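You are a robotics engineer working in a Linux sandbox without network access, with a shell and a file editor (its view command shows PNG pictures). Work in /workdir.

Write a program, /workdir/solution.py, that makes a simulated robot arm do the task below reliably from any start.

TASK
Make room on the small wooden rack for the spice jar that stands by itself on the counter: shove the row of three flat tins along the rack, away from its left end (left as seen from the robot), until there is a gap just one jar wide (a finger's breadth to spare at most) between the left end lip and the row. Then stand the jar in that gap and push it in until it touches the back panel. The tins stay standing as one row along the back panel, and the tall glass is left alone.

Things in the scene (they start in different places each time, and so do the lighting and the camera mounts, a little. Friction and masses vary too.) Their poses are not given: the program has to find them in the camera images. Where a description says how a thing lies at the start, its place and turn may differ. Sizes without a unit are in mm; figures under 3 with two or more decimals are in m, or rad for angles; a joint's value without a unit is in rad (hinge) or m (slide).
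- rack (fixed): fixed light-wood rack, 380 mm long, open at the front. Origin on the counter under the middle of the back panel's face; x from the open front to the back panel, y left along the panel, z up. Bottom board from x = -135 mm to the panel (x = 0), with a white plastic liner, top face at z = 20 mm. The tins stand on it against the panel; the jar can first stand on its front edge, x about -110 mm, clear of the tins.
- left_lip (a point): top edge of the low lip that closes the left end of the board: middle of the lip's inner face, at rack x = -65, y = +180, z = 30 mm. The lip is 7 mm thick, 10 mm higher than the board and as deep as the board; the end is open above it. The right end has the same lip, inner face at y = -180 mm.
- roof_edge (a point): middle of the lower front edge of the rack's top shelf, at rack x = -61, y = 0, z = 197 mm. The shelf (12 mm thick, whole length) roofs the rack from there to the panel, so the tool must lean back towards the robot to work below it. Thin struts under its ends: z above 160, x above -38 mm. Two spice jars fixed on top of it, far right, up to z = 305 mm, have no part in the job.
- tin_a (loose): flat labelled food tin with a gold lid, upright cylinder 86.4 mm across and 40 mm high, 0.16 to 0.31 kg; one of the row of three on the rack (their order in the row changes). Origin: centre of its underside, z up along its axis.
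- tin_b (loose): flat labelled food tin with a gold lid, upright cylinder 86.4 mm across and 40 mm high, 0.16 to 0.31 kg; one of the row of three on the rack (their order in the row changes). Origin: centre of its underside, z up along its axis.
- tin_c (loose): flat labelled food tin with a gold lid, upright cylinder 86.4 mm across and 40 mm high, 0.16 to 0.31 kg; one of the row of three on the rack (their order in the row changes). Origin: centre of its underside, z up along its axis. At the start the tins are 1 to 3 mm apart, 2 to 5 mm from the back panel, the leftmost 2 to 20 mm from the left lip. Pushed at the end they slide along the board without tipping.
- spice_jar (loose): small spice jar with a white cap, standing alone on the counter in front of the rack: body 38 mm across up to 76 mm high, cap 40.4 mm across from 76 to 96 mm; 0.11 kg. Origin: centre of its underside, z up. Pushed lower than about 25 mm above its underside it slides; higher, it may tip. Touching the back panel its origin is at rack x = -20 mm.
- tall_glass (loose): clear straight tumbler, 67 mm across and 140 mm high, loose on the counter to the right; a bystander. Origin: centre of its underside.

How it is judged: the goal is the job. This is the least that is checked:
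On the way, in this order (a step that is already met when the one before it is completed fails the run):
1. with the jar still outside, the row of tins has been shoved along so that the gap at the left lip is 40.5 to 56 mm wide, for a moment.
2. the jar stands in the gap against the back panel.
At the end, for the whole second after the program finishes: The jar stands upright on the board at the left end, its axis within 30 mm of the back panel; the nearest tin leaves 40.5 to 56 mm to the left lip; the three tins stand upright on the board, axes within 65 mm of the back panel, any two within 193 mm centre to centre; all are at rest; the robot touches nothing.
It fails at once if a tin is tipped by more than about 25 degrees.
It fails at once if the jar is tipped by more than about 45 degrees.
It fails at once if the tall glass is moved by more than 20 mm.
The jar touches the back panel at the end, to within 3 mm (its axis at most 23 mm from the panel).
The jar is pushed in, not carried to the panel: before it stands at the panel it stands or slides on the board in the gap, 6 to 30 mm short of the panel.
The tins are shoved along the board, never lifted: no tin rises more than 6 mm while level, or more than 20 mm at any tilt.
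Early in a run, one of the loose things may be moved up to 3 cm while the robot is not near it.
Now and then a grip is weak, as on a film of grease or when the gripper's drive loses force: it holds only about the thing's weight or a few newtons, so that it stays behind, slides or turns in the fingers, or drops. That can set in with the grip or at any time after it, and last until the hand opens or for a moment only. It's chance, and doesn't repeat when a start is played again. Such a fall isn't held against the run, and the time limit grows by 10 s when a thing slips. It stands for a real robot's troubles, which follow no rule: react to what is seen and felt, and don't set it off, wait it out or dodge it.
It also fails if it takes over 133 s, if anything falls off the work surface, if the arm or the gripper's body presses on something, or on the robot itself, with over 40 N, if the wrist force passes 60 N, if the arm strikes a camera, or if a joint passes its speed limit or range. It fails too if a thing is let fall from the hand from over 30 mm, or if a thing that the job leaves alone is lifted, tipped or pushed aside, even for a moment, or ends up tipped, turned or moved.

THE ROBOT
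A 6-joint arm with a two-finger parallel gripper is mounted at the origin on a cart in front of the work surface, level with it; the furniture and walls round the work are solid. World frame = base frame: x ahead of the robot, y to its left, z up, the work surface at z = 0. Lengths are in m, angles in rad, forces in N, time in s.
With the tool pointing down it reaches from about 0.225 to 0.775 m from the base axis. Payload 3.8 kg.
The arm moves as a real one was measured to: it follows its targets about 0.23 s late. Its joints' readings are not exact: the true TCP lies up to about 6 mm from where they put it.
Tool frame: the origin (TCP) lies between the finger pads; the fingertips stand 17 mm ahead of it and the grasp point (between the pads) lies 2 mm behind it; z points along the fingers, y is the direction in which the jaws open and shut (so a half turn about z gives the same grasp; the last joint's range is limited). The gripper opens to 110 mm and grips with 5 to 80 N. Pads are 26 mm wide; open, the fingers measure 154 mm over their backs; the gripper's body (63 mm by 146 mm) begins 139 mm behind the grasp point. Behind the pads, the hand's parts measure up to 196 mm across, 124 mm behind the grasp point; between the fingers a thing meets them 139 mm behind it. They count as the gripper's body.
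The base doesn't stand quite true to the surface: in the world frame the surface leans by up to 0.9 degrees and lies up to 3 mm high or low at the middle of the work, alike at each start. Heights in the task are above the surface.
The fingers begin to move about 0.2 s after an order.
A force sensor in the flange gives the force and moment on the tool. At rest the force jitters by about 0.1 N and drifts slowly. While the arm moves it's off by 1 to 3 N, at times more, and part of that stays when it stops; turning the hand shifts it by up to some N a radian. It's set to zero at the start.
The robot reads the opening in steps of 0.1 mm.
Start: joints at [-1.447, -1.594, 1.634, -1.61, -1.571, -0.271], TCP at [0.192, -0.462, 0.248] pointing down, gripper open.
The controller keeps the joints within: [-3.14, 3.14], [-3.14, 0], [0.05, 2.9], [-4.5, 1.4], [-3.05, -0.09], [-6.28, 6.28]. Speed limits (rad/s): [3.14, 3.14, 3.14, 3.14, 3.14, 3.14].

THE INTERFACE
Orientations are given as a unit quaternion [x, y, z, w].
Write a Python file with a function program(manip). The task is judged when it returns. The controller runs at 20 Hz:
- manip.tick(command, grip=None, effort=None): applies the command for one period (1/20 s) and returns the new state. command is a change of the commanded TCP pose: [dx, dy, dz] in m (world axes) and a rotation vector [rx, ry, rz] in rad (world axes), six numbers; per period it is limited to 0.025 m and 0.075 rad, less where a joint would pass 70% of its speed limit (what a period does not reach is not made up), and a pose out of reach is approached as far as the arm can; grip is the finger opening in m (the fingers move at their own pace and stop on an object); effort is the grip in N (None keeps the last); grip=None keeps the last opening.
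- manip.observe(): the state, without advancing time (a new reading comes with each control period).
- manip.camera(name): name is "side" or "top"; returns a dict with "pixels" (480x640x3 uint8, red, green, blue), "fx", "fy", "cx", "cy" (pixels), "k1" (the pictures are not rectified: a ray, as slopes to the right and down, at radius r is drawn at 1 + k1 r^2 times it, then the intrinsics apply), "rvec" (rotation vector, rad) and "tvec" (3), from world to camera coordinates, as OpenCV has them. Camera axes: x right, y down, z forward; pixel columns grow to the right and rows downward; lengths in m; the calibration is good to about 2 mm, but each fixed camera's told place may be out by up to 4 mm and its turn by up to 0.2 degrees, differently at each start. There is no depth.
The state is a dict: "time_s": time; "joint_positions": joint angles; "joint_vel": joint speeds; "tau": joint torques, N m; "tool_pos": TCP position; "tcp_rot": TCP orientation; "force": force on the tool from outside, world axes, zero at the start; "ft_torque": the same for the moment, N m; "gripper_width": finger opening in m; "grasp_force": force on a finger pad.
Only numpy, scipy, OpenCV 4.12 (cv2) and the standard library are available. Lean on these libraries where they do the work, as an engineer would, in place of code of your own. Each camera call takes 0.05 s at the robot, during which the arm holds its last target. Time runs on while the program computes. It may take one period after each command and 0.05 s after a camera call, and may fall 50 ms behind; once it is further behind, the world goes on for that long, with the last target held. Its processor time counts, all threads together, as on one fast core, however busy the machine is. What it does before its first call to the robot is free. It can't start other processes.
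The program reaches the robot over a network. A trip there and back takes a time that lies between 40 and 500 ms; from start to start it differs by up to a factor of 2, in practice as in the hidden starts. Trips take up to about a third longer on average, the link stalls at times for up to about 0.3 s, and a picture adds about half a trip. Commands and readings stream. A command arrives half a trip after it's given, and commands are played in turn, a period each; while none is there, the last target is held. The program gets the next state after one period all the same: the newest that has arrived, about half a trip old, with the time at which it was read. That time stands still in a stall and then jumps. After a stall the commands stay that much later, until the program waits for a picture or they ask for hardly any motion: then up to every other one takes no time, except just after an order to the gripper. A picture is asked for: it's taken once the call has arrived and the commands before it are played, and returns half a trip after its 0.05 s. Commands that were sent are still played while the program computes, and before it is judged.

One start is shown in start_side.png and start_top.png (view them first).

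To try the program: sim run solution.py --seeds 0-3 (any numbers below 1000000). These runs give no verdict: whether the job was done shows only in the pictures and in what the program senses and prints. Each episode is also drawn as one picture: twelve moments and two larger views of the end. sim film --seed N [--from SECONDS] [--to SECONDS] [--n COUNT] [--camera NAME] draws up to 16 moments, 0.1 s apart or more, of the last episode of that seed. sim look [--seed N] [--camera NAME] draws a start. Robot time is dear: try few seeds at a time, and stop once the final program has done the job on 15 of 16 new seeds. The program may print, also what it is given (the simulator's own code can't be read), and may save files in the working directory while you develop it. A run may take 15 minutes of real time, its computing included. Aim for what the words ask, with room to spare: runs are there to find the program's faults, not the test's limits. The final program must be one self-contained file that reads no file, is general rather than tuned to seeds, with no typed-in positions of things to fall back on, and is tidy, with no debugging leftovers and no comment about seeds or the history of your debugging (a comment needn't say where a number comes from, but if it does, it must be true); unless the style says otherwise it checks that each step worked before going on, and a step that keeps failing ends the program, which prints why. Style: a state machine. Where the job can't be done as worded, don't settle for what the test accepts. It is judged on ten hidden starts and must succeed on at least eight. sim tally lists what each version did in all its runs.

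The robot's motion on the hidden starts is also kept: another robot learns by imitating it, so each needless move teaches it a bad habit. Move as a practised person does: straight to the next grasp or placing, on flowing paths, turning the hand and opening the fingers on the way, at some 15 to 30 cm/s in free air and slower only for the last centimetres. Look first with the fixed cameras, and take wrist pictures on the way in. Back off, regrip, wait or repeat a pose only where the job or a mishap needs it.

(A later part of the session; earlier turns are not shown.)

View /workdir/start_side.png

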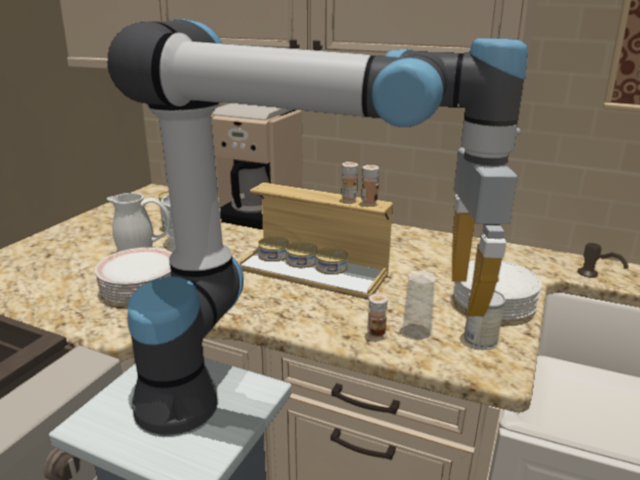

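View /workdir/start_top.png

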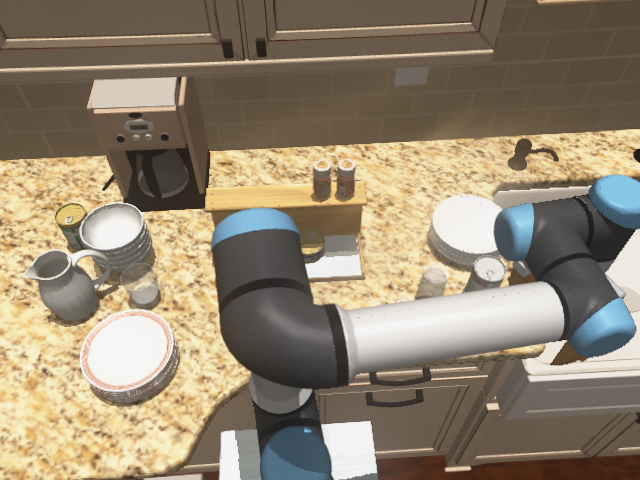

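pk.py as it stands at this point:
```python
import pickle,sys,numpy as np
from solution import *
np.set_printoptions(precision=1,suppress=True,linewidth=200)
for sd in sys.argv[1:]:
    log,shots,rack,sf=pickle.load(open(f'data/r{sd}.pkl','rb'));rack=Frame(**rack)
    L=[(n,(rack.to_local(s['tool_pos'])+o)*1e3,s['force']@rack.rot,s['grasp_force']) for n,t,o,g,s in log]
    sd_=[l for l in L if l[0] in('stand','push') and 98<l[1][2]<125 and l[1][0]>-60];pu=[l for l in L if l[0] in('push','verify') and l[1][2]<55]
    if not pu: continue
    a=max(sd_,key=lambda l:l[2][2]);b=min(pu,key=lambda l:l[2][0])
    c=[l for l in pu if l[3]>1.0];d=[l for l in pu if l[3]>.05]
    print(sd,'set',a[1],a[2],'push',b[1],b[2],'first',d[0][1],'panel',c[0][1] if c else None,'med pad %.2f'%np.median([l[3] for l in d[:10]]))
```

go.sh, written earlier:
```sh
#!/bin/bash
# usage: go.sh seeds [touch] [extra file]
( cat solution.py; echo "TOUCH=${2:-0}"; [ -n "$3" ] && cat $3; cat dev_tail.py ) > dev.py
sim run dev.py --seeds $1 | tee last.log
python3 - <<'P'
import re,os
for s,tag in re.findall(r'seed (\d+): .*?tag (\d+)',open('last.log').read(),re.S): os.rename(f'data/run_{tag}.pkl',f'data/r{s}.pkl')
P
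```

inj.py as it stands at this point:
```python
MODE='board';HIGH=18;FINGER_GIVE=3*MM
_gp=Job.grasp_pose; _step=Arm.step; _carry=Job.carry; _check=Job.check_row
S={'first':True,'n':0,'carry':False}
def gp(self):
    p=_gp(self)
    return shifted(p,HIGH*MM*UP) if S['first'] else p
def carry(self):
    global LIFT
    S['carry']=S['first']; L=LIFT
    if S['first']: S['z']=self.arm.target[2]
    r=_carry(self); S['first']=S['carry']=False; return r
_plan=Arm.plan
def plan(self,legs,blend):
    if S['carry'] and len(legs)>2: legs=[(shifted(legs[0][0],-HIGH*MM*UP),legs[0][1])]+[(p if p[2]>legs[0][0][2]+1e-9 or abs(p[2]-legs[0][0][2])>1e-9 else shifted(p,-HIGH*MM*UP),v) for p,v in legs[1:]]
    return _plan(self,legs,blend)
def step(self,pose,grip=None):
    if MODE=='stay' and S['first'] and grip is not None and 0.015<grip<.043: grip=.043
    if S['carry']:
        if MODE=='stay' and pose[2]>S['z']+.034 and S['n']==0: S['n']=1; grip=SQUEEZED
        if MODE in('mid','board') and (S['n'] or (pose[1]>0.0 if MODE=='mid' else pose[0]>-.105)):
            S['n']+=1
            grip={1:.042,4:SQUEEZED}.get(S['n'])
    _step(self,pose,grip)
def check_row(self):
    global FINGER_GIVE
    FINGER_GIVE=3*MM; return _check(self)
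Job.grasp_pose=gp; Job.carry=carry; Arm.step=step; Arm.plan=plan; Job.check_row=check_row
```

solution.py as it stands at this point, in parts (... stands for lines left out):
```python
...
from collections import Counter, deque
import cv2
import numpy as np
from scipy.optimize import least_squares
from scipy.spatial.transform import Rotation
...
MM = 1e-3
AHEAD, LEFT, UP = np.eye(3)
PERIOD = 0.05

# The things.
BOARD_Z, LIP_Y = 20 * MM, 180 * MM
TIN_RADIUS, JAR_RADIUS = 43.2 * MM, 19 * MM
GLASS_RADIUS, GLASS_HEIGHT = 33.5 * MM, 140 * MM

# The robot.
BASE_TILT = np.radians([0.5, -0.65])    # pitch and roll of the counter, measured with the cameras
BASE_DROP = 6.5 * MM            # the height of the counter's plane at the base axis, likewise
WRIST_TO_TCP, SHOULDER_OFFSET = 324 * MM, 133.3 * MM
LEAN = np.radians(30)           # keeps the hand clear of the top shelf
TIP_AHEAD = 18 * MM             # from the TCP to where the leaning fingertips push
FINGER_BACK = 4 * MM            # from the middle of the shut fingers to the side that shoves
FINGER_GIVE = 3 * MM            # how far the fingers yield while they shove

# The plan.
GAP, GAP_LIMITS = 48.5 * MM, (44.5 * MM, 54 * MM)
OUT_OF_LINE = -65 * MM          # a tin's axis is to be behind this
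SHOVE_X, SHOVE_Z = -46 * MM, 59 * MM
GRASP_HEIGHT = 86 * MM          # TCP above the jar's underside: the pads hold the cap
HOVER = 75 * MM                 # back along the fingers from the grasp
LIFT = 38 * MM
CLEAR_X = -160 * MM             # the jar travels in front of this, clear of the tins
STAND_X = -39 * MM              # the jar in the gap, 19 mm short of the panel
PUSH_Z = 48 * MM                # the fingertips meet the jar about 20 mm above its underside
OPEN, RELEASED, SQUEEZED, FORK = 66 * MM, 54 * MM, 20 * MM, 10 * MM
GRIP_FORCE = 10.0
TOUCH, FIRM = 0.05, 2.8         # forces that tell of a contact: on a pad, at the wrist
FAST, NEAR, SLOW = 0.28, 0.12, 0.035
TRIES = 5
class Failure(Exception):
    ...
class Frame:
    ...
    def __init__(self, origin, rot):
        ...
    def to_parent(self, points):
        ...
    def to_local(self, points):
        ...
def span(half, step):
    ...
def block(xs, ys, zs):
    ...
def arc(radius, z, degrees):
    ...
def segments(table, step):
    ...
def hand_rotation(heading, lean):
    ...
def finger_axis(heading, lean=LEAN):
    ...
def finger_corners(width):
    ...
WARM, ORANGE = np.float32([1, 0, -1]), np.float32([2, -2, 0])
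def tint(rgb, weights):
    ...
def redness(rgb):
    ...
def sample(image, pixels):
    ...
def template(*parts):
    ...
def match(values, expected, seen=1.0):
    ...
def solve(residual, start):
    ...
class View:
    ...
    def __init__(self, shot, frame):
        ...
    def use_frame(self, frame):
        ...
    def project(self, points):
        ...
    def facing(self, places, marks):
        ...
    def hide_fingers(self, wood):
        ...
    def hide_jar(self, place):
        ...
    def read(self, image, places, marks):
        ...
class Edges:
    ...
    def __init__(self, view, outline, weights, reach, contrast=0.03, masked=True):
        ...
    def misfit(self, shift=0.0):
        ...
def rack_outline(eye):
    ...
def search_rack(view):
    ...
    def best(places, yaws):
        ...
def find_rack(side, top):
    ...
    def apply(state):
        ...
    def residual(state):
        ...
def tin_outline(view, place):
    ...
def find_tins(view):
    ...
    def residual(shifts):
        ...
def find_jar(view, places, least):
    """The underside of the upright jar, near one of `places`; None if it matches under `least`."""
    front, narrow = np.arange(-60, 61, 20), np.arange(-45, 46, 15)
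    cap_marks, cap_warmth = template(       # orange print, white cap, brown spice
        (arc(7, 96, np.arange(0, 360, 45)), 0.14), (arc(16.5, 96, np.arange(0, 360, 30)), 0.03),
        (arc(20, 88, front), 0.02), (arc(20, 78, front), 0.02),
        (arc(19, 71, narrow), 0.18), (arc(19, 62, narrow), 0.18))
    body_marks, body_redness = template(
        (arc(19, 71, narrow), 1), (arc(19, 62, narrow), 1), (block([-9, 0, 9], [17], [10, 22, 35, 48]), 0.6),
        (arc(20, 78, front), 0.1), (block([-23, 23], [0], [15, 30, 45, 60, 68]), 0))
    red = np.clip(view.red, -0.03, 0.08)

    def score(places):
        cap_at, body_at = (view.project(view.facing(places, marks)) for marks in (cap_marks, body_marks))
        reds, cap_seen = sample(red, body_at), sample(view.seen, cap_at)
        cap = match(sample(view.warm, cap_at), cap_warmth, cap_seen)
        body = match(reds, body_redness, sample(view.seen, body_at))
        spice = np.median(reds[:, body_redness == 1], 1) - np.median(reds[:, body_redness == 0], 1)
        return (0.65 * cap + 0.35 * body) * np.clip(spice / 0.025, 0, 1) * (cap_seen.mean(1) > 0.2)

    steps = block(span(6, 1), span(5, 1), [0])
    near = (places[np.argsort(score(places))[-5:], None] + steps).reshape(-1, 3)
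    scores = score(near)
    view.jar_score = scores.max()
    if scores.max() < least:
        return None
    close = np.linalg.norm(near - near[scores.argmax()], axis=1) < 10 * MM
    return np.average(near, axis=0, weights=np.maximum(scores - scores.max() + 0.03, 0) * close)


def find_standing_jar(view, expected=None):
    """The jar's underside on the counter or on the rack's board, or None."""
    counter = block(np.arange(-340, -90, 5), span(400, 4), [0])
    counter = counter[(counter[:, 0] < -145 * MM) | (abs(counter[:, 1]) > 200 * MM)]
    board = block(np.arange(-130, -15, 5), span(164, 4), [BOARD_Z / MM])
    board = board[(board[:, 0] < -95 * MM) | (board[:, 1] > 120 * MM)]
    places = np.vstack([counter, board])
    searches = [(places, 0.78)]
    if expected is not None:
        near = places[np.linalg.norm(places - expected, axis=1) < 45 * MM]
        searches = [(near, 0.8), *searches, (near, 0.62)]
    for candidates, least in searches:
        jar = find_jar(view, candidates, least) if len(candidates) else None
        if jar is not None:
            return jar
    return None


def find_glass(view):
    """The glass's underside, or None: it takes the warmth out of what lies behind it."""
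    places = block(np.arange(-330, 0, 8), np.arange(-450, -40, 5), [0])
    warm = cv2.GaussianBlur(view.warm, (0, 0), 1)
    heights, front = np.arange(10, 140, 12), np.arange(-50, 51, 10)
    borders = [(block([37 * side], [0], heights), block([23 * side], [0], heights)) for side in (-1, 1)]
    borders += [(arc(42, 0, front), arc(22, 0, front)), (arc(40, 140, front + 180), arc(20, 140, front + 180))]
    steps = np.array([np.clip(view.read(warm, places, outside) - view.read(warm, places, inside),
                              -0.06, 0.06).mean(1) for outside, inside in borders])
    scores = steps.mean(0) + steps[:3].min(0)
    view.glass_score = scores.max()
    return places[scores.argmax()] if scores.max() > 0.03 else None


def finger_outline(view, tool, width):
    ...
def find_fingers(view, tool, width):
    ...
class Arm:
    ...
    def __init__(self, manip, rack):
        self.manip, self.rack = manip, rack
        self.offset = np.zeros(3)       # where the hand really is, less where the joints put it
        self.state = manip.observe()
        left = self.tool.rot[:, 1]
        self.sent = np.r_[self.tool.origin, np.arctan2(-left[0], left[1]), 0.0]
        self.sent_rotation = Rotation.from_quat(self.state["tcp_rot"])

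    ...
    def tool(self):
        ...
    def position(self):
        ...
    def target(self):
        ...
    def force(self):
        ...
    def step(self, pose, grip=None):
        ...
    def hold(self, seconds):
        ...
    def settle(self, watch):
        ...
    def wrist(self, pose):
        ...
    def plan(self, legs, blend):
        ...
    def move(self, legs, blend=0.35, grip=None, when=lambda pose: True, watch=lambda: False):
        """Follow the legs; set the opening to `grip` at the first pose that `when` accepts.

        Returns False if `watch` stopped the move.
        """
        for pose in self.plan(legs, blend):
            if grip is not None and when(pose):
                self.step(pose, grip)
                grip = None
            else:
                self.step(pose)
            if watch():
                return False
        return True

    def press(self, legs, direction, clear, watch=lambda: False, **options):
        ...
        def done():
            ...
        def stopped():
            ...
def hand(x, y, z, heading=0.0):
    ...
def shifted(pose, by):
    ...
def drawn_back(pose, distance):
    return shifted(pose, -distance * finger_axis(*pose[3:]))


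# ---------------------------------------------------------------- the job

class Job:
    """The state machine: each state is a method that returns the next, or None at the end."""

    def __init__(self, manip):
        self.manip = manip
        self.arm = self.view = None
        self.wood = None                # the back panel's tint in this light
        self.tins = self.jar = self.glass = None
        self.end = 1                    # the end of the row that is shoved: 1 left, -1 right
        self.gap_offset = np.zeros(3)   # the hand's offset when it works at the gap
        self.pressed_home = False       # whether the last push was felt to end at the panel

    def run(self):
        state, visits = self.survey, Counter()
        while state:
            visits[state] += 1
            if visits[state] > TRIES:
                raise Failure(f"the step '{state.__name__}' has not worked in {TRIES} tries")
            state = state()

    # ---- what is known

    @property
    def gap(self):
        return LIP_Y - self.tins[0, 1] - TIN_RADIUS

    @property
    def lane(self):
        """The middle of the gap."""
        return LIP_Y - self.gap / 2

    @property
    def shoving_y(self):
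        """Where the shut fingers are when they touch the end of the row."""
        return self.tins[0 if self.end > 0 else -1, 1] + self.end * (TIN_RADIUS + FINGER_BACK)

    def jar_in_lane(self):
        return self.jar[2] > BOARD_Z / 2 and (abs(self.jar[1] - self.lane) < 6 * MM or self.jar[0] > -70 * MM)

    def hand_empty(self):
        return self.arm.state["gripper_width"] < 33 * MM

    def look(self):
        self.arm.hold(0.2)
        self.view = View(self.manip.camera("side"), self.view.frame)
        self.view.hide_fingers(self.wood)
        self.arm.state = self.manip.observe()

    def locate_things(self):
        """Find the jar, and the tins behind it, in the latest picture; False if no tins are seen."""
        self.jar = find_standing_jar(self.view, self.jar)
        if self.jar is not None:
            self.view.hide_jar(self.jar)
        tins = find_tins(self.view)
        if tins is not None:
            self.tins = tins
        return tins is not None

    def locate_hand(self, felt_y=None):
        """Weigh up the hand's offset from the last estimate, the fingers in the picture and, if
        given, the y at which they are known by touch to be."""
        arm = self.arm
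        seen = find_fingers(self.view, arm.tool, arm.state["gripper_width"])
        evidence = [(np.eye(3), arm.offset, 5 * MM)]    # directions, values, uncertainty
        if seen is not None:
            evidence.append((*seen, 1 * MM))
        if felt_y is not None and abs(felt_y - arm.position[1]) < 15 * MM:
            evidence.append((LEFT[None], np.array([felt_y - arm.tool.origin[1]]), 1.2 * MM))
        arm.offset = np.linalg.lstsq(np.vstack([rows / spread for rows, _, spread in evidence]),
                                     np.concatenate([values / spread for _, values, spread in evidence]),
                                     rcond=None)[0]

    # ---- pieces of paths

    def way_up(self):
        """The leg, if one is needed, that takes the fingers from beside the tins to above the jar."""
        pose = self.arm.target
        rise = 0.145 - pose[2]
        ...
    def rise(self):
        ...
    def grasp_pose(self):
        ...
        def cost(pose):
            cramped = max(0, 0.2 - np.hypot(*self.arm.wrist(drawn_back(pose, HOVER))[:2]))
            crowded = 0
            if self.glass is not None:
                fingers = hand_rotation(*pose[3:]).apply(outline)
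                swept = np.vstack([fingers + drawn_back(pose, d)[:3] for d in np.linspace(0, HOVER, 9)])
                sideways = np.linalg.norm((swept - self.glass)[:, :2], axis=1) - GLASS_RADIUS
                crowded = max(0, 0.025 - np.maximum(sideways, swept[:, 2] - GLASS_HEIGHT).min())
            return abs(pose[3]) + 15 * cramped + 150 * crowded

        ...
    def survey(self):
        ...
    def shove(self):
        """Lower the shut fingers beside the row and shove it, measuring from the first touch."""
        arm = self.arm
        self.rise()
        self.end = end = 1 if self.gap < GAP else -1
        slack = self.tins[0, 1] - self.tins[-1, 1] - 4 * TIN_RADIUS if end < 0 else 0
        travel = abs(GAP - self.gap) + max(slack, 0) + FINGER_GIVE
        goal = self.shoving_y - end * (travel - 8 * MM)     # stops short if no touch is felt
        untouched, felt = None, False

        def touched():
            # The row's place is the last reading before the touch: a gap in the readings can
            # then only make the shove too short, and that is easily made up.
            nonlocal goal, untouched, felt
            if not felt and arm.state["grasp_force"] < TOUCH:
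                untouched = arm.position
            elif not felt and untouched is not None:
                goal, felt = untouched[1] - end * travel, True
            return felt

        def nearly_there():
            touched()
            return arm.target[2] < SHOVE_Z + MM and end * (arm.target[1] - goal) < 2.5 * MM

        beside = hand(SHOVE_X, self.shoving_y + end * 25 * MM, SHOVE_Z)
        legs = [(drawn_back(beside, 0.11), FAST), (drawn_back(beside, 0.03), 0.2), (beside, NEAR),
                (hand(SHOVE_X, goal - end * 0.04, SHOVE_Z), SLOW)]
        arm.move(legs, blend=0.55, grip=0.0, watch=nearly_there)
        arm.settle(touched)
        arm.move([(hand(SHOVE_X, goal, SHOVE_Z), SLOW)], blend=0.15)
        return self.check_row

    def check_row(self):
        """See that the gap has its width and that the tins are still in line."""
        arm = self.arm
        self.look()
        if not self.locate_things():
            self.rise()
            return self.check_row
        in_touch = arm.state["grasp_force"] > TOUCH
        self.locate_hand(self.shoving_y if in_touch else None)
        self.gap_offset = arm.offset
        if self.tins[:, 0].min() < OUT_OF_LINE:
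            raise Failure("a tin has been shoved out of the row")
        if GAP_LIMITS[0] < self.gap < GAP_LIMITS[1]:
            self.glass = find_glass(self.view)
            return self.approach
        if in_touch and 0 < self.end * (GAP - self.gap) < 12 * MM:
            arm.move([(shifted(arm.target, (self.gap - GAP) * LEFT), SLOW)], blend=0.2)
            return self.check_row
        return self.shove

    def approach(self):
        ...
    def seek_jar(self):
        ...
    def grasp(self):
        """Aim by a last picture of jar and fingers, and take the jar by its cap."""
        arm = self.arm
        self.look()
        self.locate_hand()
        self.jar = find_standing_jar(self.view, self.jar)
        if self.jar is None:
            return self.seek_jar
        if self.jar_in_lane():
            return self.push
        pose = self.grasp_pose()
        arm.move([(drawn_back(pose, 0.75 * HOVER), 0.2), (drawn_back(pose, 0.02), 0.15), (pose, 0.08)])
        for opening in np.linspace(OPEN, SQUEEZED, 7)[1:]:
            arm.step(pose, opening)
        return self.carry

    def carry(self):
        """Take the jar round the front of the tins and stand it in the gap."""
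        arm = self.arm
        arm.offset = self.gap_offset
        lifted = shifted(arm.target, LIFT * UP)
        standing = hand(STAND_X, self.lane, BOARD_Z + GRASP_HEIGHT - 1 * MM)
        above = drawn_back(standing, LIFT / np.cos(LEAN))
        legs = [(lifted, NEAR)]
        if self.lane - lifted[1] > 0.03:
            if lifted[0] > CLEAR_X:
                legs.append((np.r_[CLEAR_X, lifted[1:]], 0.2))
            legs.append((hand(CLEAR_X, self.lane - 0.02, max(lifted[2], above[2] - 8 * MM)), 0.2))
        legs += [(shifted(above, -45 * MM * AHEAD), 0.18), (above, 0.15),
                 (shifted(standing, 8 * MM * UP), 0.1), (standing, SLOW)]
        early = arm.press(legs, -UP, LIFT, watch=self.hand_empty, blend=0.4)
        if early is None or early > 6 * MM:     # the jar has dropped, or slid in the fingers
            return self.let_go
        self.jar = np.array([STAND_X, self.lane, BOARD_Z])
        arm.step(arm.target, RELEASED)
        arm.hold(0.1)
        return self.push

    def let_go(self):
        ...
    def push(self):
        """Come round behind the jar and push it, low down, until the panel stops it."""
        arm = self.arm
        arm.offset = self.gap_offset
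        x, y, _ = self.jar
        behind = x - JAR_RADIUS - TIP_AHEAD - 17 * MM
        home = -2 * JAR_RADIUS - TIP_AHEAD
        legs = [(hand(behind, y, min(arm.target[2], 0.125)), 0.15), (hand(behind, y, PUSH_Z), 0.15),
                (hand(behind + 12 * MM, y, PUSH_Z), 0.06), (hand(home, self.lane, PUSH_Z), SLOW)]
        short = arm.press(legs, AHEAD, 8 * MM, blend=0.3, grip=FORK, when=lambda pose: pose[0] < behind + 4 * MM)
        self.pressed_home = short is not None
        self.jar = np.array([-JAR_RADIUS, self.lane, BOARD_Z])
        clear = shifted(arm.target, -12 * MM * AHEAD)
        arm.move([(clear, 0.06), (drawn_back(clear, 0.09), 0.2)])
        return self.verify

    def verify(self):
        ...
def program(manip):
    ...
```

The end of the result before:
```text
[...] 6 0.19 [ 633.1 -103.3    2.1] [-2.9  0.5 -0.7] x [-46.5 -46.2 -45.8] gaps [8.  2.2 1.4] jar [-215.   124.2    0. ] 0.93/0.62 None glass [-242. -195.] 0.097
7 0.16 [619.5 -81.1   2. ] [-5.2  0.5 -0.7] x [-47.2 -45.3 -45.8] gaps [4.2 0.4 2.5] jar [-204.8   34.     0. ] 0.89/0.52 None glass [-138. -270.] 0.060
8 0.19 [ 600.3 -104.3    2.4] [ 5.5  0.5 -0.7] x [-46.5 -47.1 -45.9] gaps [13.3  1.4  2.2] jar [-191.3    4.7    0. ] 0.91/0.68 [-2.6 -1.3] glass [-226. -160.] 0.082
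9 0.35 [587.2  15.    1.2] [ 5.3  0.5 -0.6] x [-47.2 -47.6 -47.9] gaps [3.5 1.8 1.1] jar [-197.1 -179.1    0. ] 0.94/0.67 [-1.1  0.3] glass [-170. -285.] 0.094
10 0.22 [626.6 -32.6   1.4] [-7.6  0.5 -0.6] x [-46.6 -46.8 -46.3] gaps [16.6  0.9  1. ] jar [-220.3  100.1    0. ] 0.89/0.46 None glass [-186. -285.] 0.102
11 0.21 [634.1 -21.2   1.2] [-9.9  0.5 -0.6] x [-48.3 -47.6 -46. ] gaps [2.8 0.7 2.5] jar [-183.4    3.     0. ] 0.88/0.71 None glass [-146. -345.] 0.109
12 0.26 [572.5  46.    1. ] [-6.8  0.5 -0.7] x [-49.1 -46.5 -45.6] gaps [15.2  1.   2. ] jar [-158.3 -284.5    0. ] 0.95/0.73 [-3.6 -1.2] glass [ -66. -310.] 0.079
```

```bash
cd /workdir; python3 - <<'E'
s=open('solution.py').read()
def sub(a,b,new):
    global s
    i=s.index(a); j=s.index(b,i) if b else len(s); s=s[:i]+new+s[j:]
def rep(a,b):
    global s
    assert s.count(a)==1,a; s=s.replace(a,b)
sub("# The robot.","# The plan.",'''# The robot, and how it stands to the counter.
BASE_TILT = np.radians([0.5, -0.65])        # pitch and roll of the counter's plane, measured
BASE_DROP = 6.5 * MM                        # that plane's height at the base axis, measured
HAND_OFFSET = np.array([-10, 3.4, 5.2]) * MM    # the hand's usual true place less its reported one
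WRIST_TO_TCP, SHOULDER_OFFSET = 324 * MM, 133.3 * MM
LEAN = np.radians(30)           # keeps the hand clear of the top shelf
TIP_AHEAD = 20 * MM             # from the TCP to where the leaning fingertips push
FINGER_BACK = 8 * MM            # from the middle of the shut fingers to where they meet a tin
SHOVE_LOSS = 4.5 * MM           # how much less than the hand the row moves after the first touch

''')
rep("SHOVE_X, SHOVE_Z = -46 * MM, 59 * MM","SHOVE_X, SHOVE_Z = -55 * MM, 63 * MM")
rep("LIFT = 38 * MM","LIFT = 46 * MM                  # enough for the fingers to clear a jar that stays behind\nBOARD_CLEARANCE = 38 * MM")
rep("+ FINGER_GIVE","+ SHOVE_LOSS")
rep("(travel - 8 * MM)     #","(travel - 5 * MM)     #")
rep("end * 25 * MM","end * 20 * MM")
rep("        self.offset = np.zeros(3)       # where","        self.offset = HAND_OFFSET       # where")
rep("self.gap_offset = np.zeros(3)   #","self.gap_offset = HAND_OFFSET   #")
sub("    def locate_hand","    # ---- pieces",'''    def locate_hand(self):
        """Correct the hand's usual offset by where the fingers are in the latest picture."""
        arm = self.arm
        usual = Frame(arm.tool.origin + HAND_OFFSET, arm.tool.rot)
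        seen = find_fingers(self.view, usual, arm.state["gripper_width"])
        if seen is not None:
            across, shift = seen
            spread, noise = np.diag([2.5, 2.5, 1.0]) ** 2, np.eye(2) * 0.7 ** 2     # mm squared
            arm.offset = HAND_OFFSET + spread @ across.T @ np.linalg.solve(across @ spread @ across.T + noise, shift)

''')
rep('''        in_touch = arm.state["grasp_force"] > TOUCH
        self.locate_hand(self.shoving_y if in_touch else None)
''','''        self.locate_hand()
''')
rep("        if in_touch and 0 <",'''        if arm.state["grasp_force"] > TOUCH and 0 <''')
rep("0.025 - np.maximum","0.018 - np.maximum")
rep("        searches = [(near, 0.8), *searches, (near, 0.62)]","        partly_hidden = near[near[:, 0] > -70 * MM]     # by the tins and the top shelf's shade\n        searches = [(near, 0.8), *searches, (partly_hidden, 0.65)]")
s=s.replace("# by the tins and the top shelf's shade","# in the gap, behind a tin")
rep("drawn_back(standing, LIFT / np.cos(LEAN))","drawn_back(standing, BOARD_CLEARANCE / np.cos(LEAN))")
rep("        legs = [(lifted, NEAR)]","        legs = [(shifted(lifted, -14 * MM * UP), 0.15), (lifted, 0.06)]")
rep("-UP, LIFT, watch","-UP, BOARD_CLEARANCE, watch")
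rep("(drawn_back(clear, 0.09), 0.2)])","(shifted(drawn_back(clear, 0.09), 0.04 * LEFT), 0.2)])")
rep("shifted(arm.target, -12 * MM * AHEAD)\n","drawn_back(shifted(arm.target, -12 * MM * AHEAD), 10 * MM)\n")
rep("self.rise()\n        self.end = end","self.rise()\n        self.end = end")
open('solution.py','w').write(s)
E
sed -i 's/FINGER_GIVE=3\*MM/SHOVE_LOSS=4.5*MM/; s/FINGER_GIVE/SHOVE_LOSS/; s/+.034 and/+.033 and/' inj.tmpl
run(){ (echo "MODE='$2';HIGH=$3;SHOVE_LOSS=$4*MM"; cat inj.tmpl) > inj.py; echo "=== $2"; ./go.sh $1 0 inj.py | cut -c1-230; }
run 0 stay 0 14; run 1 stay 0 4.5
```

```text
=== stay
seed 0: ran (28.68 s, 0.52 s of it while the program computed)
  peaks (forces smoothed over 0.04 s; joint_speed as a share of its limit): {'wrist_N': 19.03, 'joint_speed': 0.25}
  printed:
    survey    t=1.1 pos [-438.  -406.3  243.2] off [-10.    3.4   5.2] F [0.  0.  0.1] w 110.5 g 0.0 tins [-46.4 133.7 -48.1  46.1 -45.3 -42. ] gap 3.1 jar [-215.   -52.5    0. ] 0.90 glass None hd -1.00
    shove     t=6.8 pos [-55.1 146.1  62.9] off [-10.    3.4   5.2] F [-6.5  0.8 -2.4] w 0.4 g 1.6
    check_row t=7.6 pos [-52.9 130.1  63.6] off [-7.7  3.6  5.9] F [-5.4  0.7 -2.5] w 0.4 g 1.6 tins [-43.2  79.3 -44.8  -7.  -47.8 -93.4] gap 57.5 felt 4.0
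    shove     t=11.6 pos [ -55.  -141.3   63.1] off [-7.7  3.6  5.9] F [-5.  -5.2 -2.1] w 0.4 g 1.2
    check_row t=12.4 pos [ -54.7 -136.1   63.2] off [-7.4  3.5  6. ] F [-4.7 -5.3 -2.7] w 0.4 g 1.3 tins [-43.3  88.1 -44.6   1.8 -45.6 -85.7] gap 48.7 felt 2.7
    approach  t=13.9 pos [-161.8 -111.4  147.5] off [-7.4  3.5  6. ] F [-4.2 -4.1 -2.3] w 66.0 g 0.0 jar [-209.4  -68.2    0. ] 0.91 glass [-258. -210.    0.] hd 0.00
    grasp     t=15.9 pos [-215.   -68.6   95.8] off [-5.6  1.3  6.1] F [-4.1 -1.8 -2.9] w 66.0 g 0.0 jar [-209.5  -68.4    0. ] 0.91 glass [-258. -210.    0.] hd 0.00
    carry     t=19.1 pos [-48.6 155.5 127.6] off [-7.4  3.5  6. ] F [-4.8 -3.3 11. ] w 37.7 g 10.0
    let_go    t=20.1 pos [-48.5 155.6 121.4] off [-7.4  3.5  6. ] F [-4.1 -2.9 -4. ] w 66.0 g 0.0
    grasp     t=20.8 pos [-78.9 151.9 167.8] off [-10.1  -0.3   4.2] F [-4.1 -2.2 -2.8] w 66.0 g 0.0 jar [-63.3 152.8  20. ] 0.82 glass [-258. -210.    0.] hd 0.00
    push      t=26.3 pos [-82.9 166.3  76.6] off [-7.4  3.5  6. ] F [-4.2 -2.8 -3.9] w 10.0 g 0.0
    Done: the jar stands at the panel, in a gap of 48 mm.
    verify    t=26.9 pos [-116.8  195.2  133.7] off [-7.4  3.5  6. ] F [-4.2 -2.9 -3.1] w 10.0 g 0.0 tins [-43.1  89.1 -43.3   2.7 -46.8 -83.7] gap 47.7 jar [-20.8 153.9  20. ] 0.79 glass [-258. -210.    0.] hd 0.00
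    tag 82123
seed 0 drawn, picture: /workdir/pics/film_32_0.png
1 run
=== stay
seed 1: ran (22.71 s, 0.71 s of it while the program computed)
  peaks (forces smoothed over 0.04 s; joint_speed as a share of its limit): {'wrist_N': 18.07, 'joint_speed': 0.33}
  printed:
    survey    t=1.3 pos [-532.9 -259.9  243.2] off [-10.    3.4   5.2] F [-0.   0.3  0. ] w 110.5 g 0.0 tins [-45.9 123.6 -46.6  35.6 -47.8 -51.3] gap 13.2 jar [-181.2  -51.9    0. ] 0.91 glass None hd -1.34
    shove     t=6.2 pos [-55.  152.7  62.9] off [-10.    3.4   5.2] F [-1.4  8.1  2.2] w 0.4 g 1.2
    check_row t=6.9 pos [-52.8 139.2  63.7] off [-7.7  4.4  6. ] F [-0.5  7.5  1.9] w 0.4 g 1.1 tins [-42.3  89.2 -43.4   2.9 -49.2 -83.3] gap 47.6 felt 5.6
    approach  t=8.8 pos [-160.8    2.2  148.1] off [-7.7  4.4  6. ] F [0.4 5.1 1.3] w 66.0 g 0.0 jar [-159.8  -65.9    0. ] 0.90 glass [-250. -135.    0.] hd 0.25
    grasp     t=10.7 pos [-164.4  -67.1   94. ] off [-4.4  6.3  7.2] F [-0.3  4.7  1.2] w 66.0 g 0.0 jar [-160.   -65.8    0. ] 0.90 glass [-250. -135.    0.] hd 0.25
    carry     t=13.7 pos [-47.5 155.8 126. ] off [-7.7  4.4  6. ] F [-0.1  4.8 16.2] w 37.8 g 10.1
    let_go    t=14.8 pos [-54.3 156.1 131.8] off [-7.7  4.4  6. ] F [0.9 4.4 0.3] w 66.0 g 0.0
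    grasp     t=15.4 pos [-76.4 155.  169.7] off [-7.9  3.2  6. ] F [0.7 4.5 1.2] w 66.0 g 0.0 jar [-71.2 156.6  20. ] 0.85 glass [-250. -135.    0.] hd 0.00
    push      t=20.5 pos [-87.5 168.3  80.2] off [-7.7  4.4  6. ] F [0.7 4.8 1.8] w 10.0 g 0.0
    Done: the jar stands at the panel, in a gap of 49 mm.
    verify    t=21.2 pos [-119.6  195.9  134.2] off [-7.7  4.4  6. ] F [0.9 4.  1.2] w 10.0 g 0.0 tins [-42.8  88.  -43.6   1.6 -48.6 -84.7] gap 48.8 jar [-21. 156.  20.] 0.84 glass [-250. -135.    0.] hd 0.00
    tag 69951
seed 1 drawn, picture: /workdir/pics/film_33_1.png
1 run
```

```bash
cd /workdir; python3 - <<'E'
s=open('solution.py').read()
def sub(a,b,new):
    global s
    i=s.index(a); j=s.index(b,i) if b else len(s); s=s[:i]+new+s[j:]
def rep(a,b):
    global s
    assert s.count(a)==1,a; s=s.replace(a,b)
rep("    view.jar_score = scores.max()\n","")
rep("    view.glass_score = scores.max()\n","")
sub("        legs = [(shifted(lifted, -14","        early =",'''        level = max(lifted[2], above[2])
        legs = [(shifted(lifted, -14 * MM * UP), 0.15), (lifted, 0.06)]
        if self.lane - lifted[1] > 0.03:
            if lifted[0] > CLEAR_X:
                legs.append((np.r_[CLEAR_X, lifted[1:]], 0.2))
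            legs.append((hand(CLEAR_X, self.lane - 0.02, level), 0.2))
        else:
            legs.append((hand(lifted[0], self.lane, level), NEAR))
        legs += [(shifted(above, -45 * MM * AHEAD), 0.18), (above, 0.15),
                 (shifted(standing, 8 * MM * UP), 0.1), (standing, SLOW)]
''')
rep('''        if early is None or early > 6 * MM:     # the jar has dropped, or slid in the fingers
''','''        if early is None or early > 6 * MM:
            print("The jar has dropped or slid in the fingers: looking for it again.")
''')
rep('''        """Follow the legs; set the opening to `grip` at the first pose that `when` accepts.

        Returns False if `watch` stopped the move.
        """''','''        """Follow the legs, unless `watch` says stop; set the opening to `grip` at the first pose
        that `when` accepts."""''')
rep('''            if watch():
                return False
        return True
''','''            if watch():
                return
''')
rep("BOARD_CLEARANCE = 38 * MM","BOARD_CLEARANCE = 38 * MM       # the carried jar above the board")
open('solution.py','w').write(s)
E
sed -i 's/+.033 and/+.043 and/' inj.tmpl
run(){ (echo "MODE='$2';HIGH=$3;SHOVE_LOSS=$4*MM"; cat inj.tmpl) > inj.py; echo "=== $2"; ./go.sh $1 0 inj.py | cut -c1-230; }
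run 2 stay 0 4.5; ./go.sh 13-17 0 | cut -c1-220; python3 pk.py 13 14 15 16 17
```

```text
=== stay
seed 2: ran (30.92 s, 0.35 s of it while the program computed)
  peaks (forces smoothed over 0.04 s; joint_speed as a share of its limit): {'wrist_N': 20.01, 'joint_speed': 0.34}
  printed:
    survey    t=1.4 pos [-397.6 -443.4  243.2] off [-10.    3.4   5.2] F [-0.1 -0.1  0.2] w 110.5 g 0.0 tins [-46.9 130.7 -46.6  43.  -46.3 -45.1] gap 6.1 jar [-240.9 -137.     0. ] 0.00 glass None hd -1.02
    shove     t=6.9 pos [-55.1 157.3  63. ] off [-10.    3.4   5.2] F [-1.2  3.7  1.8] w 0.4 g 1.2
    check_row t=7.8 pos [-52.9 138.9  64.1] off [-7.8  5.9  6.3] F [-1.7  3.5  0.3] w 0.4 g 1.1 tins [-42.8  88.1 -43.6   1.7 -48.4 -84.5] gap 48.7 felt 6.2
    approach  t=9.9 pos [-193.4  -10.1  148.9] off [-7.8  5.9  6.3] F [-0.2  0.9  0.2] w 66.0 g 0.0 jar [-228.  -124.4    0. ] 0.00 glass [-210. -255.    0.] hd 0.00
    grasp     t=12.0 pos [-237.8 -125.   103.7] off [-5.   6.3  7. ] F [-0.   0.7  0.3] w 66.0 g 0.0 jar [-227.8 -124.4    0. ] 0.00 glass [-210. -255.    0.] hd 0.00
    The jar has dropped or slid in the fingers: looking for it again.
    carry     t=13.5 pos [-224.  -101.8  130.4] off [-7.8  5.9  6.3] F [-0.9  0.3  0.8] w 22.4 g 0.0
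    let_go    t=14.1 pos [-193.5   10.2  137.3] off [-7.8  5.9  6.3] F [0.6 1.5 0.5] w 20.0 g 0.0
    grasp     t=17.2 pos [-237.2 -124.2  102.7] off [-9.8  0.1  4.5] F [-1.3  0.2  0.2] w 66.0 g 0.0 jar [-228.1 -124.7    0. ] 0.00 glass [-210. -255.    0.] hd 0.00
    The jar has dropped or slid in the fingers: looking for it again.
    carry     t=21.0 pos [-40.9 155.6 112. ] off [-7.8  5.9  6.3] F [-2.7  0.5 11.1] w 37.8 g 10.0
    let_go    t=22.0 pos [-44.  155.6 113.3] off [-7.8  5.9  6.3] F [0.1 0.1 0.2] w 66.0 g 0.0
    grasp     t=23.0 pos [-78.  151.8 168.6] off [-9.3  2.   5.1] F [-0.5  1.4  0.6] w 66.0 g 0.0 jar [-49.2 153.5  20. ] 0.00 glass [-210. -255.    0.] hd 0.00
    push      t=28.2 pos [-67.4 156.5  55.2] off [-7.8  5.9  6.3] F [-0.   0.8  0.2] w 10.0 g 0.0
    Done: the jar stands at the panel, in a gap of 50 mm.
    verify    t=29.3 pos [-117.4  195.6  134.4] off [-7.8  5.9  6.3] F [-0.4  0.6  0.1] w 10.0 g 0.0 tins [-42.8  87.1 -43.1   0.7 -47.5 -85.6] gap 49.7 jar [-20.2 154.9  20. ] 0.00 glass [-210. -255.    0.] hd 0.00
    tag 91475
seed 2 drawn, picture: /workdir/pics/film_34_2.png
1 run
seed 13: ran (30.47 s, 0.83 s of it while the program computed)
  peaks (forces smoothed over 0.04 s; joint_speed as a share of its limit): {'wrist_N': 7.3, 'joint_speed': 0.33}
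  printed:
    survey    t=1.4 pos [-348.9 -567.2  243.2] off [-10.    3.4   5.2] F [-0.4  0.1 -0.2] w 110.5 g 0.0 tins [ -46.7   47.2  -46.7  -40.3  -30.1 -141.9] gap 89.6 jar [-107.2 -237.     0. ] 0.00 glass None hd -1.08
    shove     t=7.0 pos [ -55.  -138.1   63. ] off [-10.    3.4   5.2] F [-0.3 -2.3 -1.1] w 0.4 g 0.0
    check_row t=7.8 pos [ -53.8 -138.1   63. ] off [-8.8  1.6  5.2] F [ 0.3 -2.  -0.8] w 0.4 g 0.0 tins [-47.3 134.6 -47.   48.1 -51.5 -39. ] gap 2.2 felt 49.4
    shove     t=12.8 pos [-55.1 158.   63. ] off [-8.8  1.6  5.2] F [-1.   0.9 -0.1] w 0.4 g 1.1
    check_row t=13.5 pos [-55.2 140.   62.6] off [-8.9  0.3  4.8] F [-0.8  0.3 -0.3] w 0.4 g 1.1 tins [-43.1  89.9 -43.    3.5 -47.9 -82.7] gap 46.9 felt 1.5
    approach  t=16.2 pos [-136.2 -163.8  149. ] off [-8.9  0.3  4.8] F [ 0.9 -2.5 -1.4] w 66.0 g 0.0 jar [-111.2 -264.4    0. ] 0.00 glass [-114. -420.    0.] hd 0.00
    grasp     t=18.1 pos [-122.3 -264.7  105.5] off [-7.4  5.7  6.3] F [ 0.4 -1.9  0.4] w 66.0 g 0.0 jar [-111.4 -264.5    0. ] 0.00 glass [-114. -420.    0.] hd 0.00
    carry     t=23.4 pos [-38.5 156.7 106. ] off [-8.9  0.3  4.8] F [-1.4 -1.9  6. ] w 38.2 g 10.0
    push      t=27.9 pos [-78.3 163.7  69.2] off [-8.9  0.3  4.8] F [ 1.3 -1.9 -2. ] w 10.0 g 0.0
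    Done: the jar stands at the panel, in a gap of 47 mm.
    verify    t=28.7 pos [-117.3  196.4  134.3] off [-8.9  0.3  4.8] F [ 0.5 -2.3 -0.8] w 10.0 g 0.0 tins [-44.5  89.5 -43.1   3.1 -48.3 -83.2] gap 47.3 jar [-21.7 155.8  20. ] 0.00 glass [-114. -420.    0.] hd 0.00
    tag 55839
seed 14: ran (20.03 s, 0.4 s of it while the program computed)
  peaks (forces smoothed over 0.04 s; joint_speed as a share of its limit): {'wrist_N': 5.84, 'joint_speed': 0.28}
  printed:
    survey    t=1.2 pos [-505.9 -316.4  243.2] off [-10.    3.4   5.2] F [-0.   0.   0.2] w 110.5 g 0.0 tins [-45.7 126.3 -45.4  38.9 -44.3 -48.8] gap 10.5 jar [-193.1   22.     0. ] 0.00 glass None hd -1.30
    shove     t=6.4 pos [-55.1 149.4  62.8] off [-10.    3.4   5.2] F [-1.1  3.1  0.1] w 0.4 g 1.5
    check_row t=7.2 pos [-54.1 137.4  63.6] off [-9.   7.8  6. ] F [-1.2  3.   0.3] w 0.4 g 1.5 tins [-41.6  88.4 -43.2   2.1 -45.1 -84.3] gap 48.4 felt 10.1
    approach  t=8.7 pos [-153.4   78.6  147.2] off [-9.   7.8  6. ] F [ 2.   0.8 -0.2] w 66.0 g 0.0 jar [-173.    14.2    0. ] 0.00 glass [-282. -205.    0.] hd 0.00
    grasp     t=10.7 pos [-178.6   14.1   96. ] off [-5.9  8.8  7. ] F [1.  0.7 0.1] w 66.0 g 0.0 jar [-172.9   14.4    0. ] 0.00 glass [-282. -205.    0.] hd 0.00
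    carry     t=14.0 pos [-38.7 155.8 105.7] off [-9.   7.8  6. ] F [-0.4  0.8  5.6] w 38.2 g 10.0
    push      t=17.8 pos [-85.3 166.   76.3] off [-9.   7.8  6. ] F [ 0.1  0.4 -0.9] w 10.0 g 0.0
    Done: the jar stands at the panel, in a gap of 49 mm.
    verify    t=18.5 pos [-119.6  195.5  134. ] off [-9.   7.8  6. ] F [ 1.3  0.4 -0.5] w 10.0 g 0.0 tins [-42.2  87.4 -41.9   1.  -45.1 -85.3] gap 49.4 jar [-20.3 155.6  20. ] 0.00 glass [-282. -205.    0.] hd 0.00
    tag 47061
seed 15: ran (23.07 s, 0.56 s of it while the program computed)
  peaks (forces smoothed over 0.04 s; joint_speed as a share of its limit): {'wrist_N': 6.96, 'joint_speed': 0.25}
  printed:
    survey    t=1.6 pos [-365.1 -462.7  243.2] off [-10.    3.4   5.2] F [ 0.  -0.5 -0.2] w 110.5 g 0.0 tins [-47.8 120.4 -46.8  33.  -46.7 -54.2] gap 16.4 jar None 0.00 glass None hd -1.01
    shove     t=6.6 pos [-55.  167.1  63. ] off [-10.    3.4   5.2] F [-2.3  1.8 -0.2] w 0.4 g 0.7
    check_row t=7.9 pos [-55.2 139.5  63.2] off [-10.1   4.9   5.5] F [-2.9  1.4  0.2] w 0.4 g 1.0 tins [-45.8  90.4 -44.2   4.  -47.4 -82.4] gap 46.4 felt 7.0
    approach  t=9.6 pos [-120.4  154.8  139.1] off [-10.1   4.9   5.5] F [-2.6 -1.7 -0.1] w 65.7 g 0.0 jar [-211.9  208.6    0. ] 0.00 glass [-210. -220.    0.] hd 0.00
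    grasp     t=11.9 pos [-229.2  208.   118.6] off [-4.4 -2.2  5.1] F [-2.5 -0.7  0.4] w 66.0 g 0.0 jar [-211.5  208.7    0. ] 0.00 glass [-210. -220.    0.] hd 0.00
    carry     t=15.6 pos [-38.8 156.8 105.6] off [-10.1   4.9   5.5] F [-2.8 -0.8  4. ] w 38.2 g 10.0
    push      t=20.4 pos [-67.2 157.7  55.2] off [-10.1   4.9   5.5] F [-1.5 -0.6 -1. ] w 10.0 g 0.0
    Done: the jar stands at the panel, in a gap of 49 mm.
    verify    t=21.4 pos [-117.4  196.7  134.5] off [-10.1   4.9   5.5] F [-1.4 -0.8 -0. ] w 10.0 g 0.0 tins [-44.2  87.8 -44.    1.4 -47.1 -84.9] gap 49.0 jar [-21.1 155.6  20. ] 0.00 glass [-210. -220.    0.] hd 0.00
    tag 61435
seed 16: ran (23.17 s, 0.57 s of it while the program computed)
  peaks (forces smoothed over 0.04 s; joint_speed as a share of its limit): {'wrist_N': 14.28, 'joint_speed': 0.3}
  printed:
    survey    t=1.3 pos [-381.  -518.8  243.2] off [-10.    3.4   5.2] F [0.3 0.1 0.1] w 110.5 g 0.0 tins [-47.1 117.4 -47.1  30.4 -46.8 -57.5] gap 19.4 jar [-177.4 -240.6    0. ] 0.00 glass None hd -1.12
    shove     t=6.4 pos [-55.1 157.4  63. ] off [-10.    3.4   5.2] F [0.8 4.1 2.2] w 0.4 g 1.5
    check_row t=7.1 pos [-54.4 139.   62.4] off [-9.3  0.   4.7] F [1.1 4.5 2.3] w 0.4 g 1.4 tins [-43.2  88.6 -44.    2.2 -48.1 -84.1] gap 48.2 felt 0.7
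    approach  t=9.6 pos [-185.5 -139.3  149.5] off [-9.3  0.   4.7] F [2.3 1.5 2.3] w 66.0 g 0.0 jar [-184.3 -258.1    0. ] 0.00 glass [-146. -330.    0.] hd -0.50
    grasp     t=11.5 pos [-188.3 -256.    93.9] off [-8.8  1.8  5.3] F [1.9 0.3 0.9] w 66.0 g 0.0 jar [-184.4 -258.     0. ] 0.00 glass [-146. -330.    0.] hd -0.50
    carry     t=16.1 pos [-38.7 155.9 106.1] off [-9.3  0.   4.7] F [1.2 0.6 7.6] w 38.2 g 10.0
    push      t=20.9 pos [-81.1 167.1  77.6] off [-9.3  0.   4.7] F [ 3.5  0.6 -0.2] w 10.0 g 0.0
    Done: the jar stands at the panel, in a gap of 49 mm.
    verify    t=21.6 pos [-114.5  195.6  133.9] off [-9.3  0.   4.7] F [3.  1.8 1.4] w 10.0 g 0.0 tins [-43.4  87.8 -44.4   1.4 -48.6 -84.9] gap 49.0 jar [-21.2 154.5  20. ] 0.00 glass [-146. -330.    0.] hd 0.00
    tag 9354
seed 17: ran (23.22 s, 0.41 s of it while the program computed)
  peaks (forces smoothed over 0.04 s; joint_speed as a share of its limit): {'wrist_N': 7.65, 'joint_speed': 0.31}
  printed:
    survey    t=1.4 pos [-430.4 -409.7  243.2] off [-10.    3.4   5.2] F [ 0.5 -0.3 -0.3] w 110.5 g 0.0 tins [-48.7 124.2 -47.1  34.9 -46.8 -51.8] gap 12.6 jar [-257.2 -156.2    0. ] 0.00 glass None hd -1.12
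    shove     t=6.5 pos [-55.  160.2  63. ] off [-10.    3.4   5.2] F [-2.1  1.4  0.8] w 0.4 g 1.7
    check_row t=7.4 pos [-55.2 141.4  63.2] off [-10.1   4.4   5.4] F [-1.8  2.1  0.1] w 0.4 g 1.6 tins [-43.9  90.9 -44.2   4.5 -48.1 -81.8] gap 45.9 felt 5.1
    approach  t=9.7 pos [-228.8  -61.6  149.4] off [-10.1   4.4   5.4] F [-0.6 -1.5  0.2] w 66.0 g 0.0 jar [-255.5 -173.3    0. ] 0.00 glass [-202. -220.    0.] hd -0.40
    grasp     t=11.8 pos [-263.  -171.2  100.3] off [-7.4  3.6  5.9] F [ 0.3 -1.3 -0. ] w 66.0 g 0.0 jar [-255.5 -173.9    0. ] 0.00 glass [-202. -220.    0.] hd -0.40
    carry     t=16.3 pos [-38.6 157.  106. ] off [-10.1   4.4   5.4] F [-2.5 -1.2  6.2] w 38.2 g 10.0
    push      t=20.8 pos [-76.4 162.8  66.5] off [-10.1   4.4   5.4] F [-1.2 -1.4 -0.4] w 10.0 g 0.0
    Done: the jar stands at the panel, in a gap of 48 mm.
    verify    t=21.7 pos [-117.3  196.9  134.4] off [-10.1   4.4   5.4] F [-0.5 -1.5 -1.1] w 10.0 g 0.0 tins [-44.1  89.3 -43.8   2.9 -47.8 -83.4] gap 47.5 jar [-22.4 153.7  20. ] 0.00 glass [-202. -220.    0.] hd 0.00
    tag 82328
seed 13 drawn, picture: /workdir/pics/film_39_13.png
seed 14 drawn, picture: /workdir/pics/film_39_14.png
seed 15 drawn, picture: /workdir/pics/film_39_15.png
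seed 16 drawn, picture: /workdir/pics/film_39_16.png
seed 17 drawn, picture: /workdir/pics/film_39_17.png
5 run
13 set [-38.5 156.7 106. ] [-1.6 -2.   6.5] push [-56.  156.7  47.6] [-7.1 -1.4  1. ] first [-75.1 156.6  48.2] panel [-56.8 156.6  47.9] med pad 0.09
14 set [-38.6 155.8 105.7] [-0.6  1.1  6.1] push [-58.3 155.8  47.7] [-4.3  0.   1.7] first [-81.  155.8  48.7] panel [-58.9 155.8  47.9] med pad 0.12
15 set [-38.7 156.8 105.6] [-2.7 -0.8  4.5] push [-56.  156.8  47.6] [-9.4 -0.6  1.8] first [-74.2 156.8  48.2] panel [-56.7 156.8  47.8] med pad 0.11
16 set [-38.4 155.9 106. ] [1.2 0.5 9.4] push [-54.  156.   47.3] [-10.7   1.4   6.5] first [-80.1 155.9  48.6] panel [-55.9 155.9  47.9] med pad 0.13
17 set [-38.5 157.  106. ] [-2.5 -0.9  7.9] push [-55.8 157.1  47.8] [-5.9 -1.4  0.3] first [-81.6 157.   48.9] panel [-56.3 157.   47.9] med pad 0.14
```

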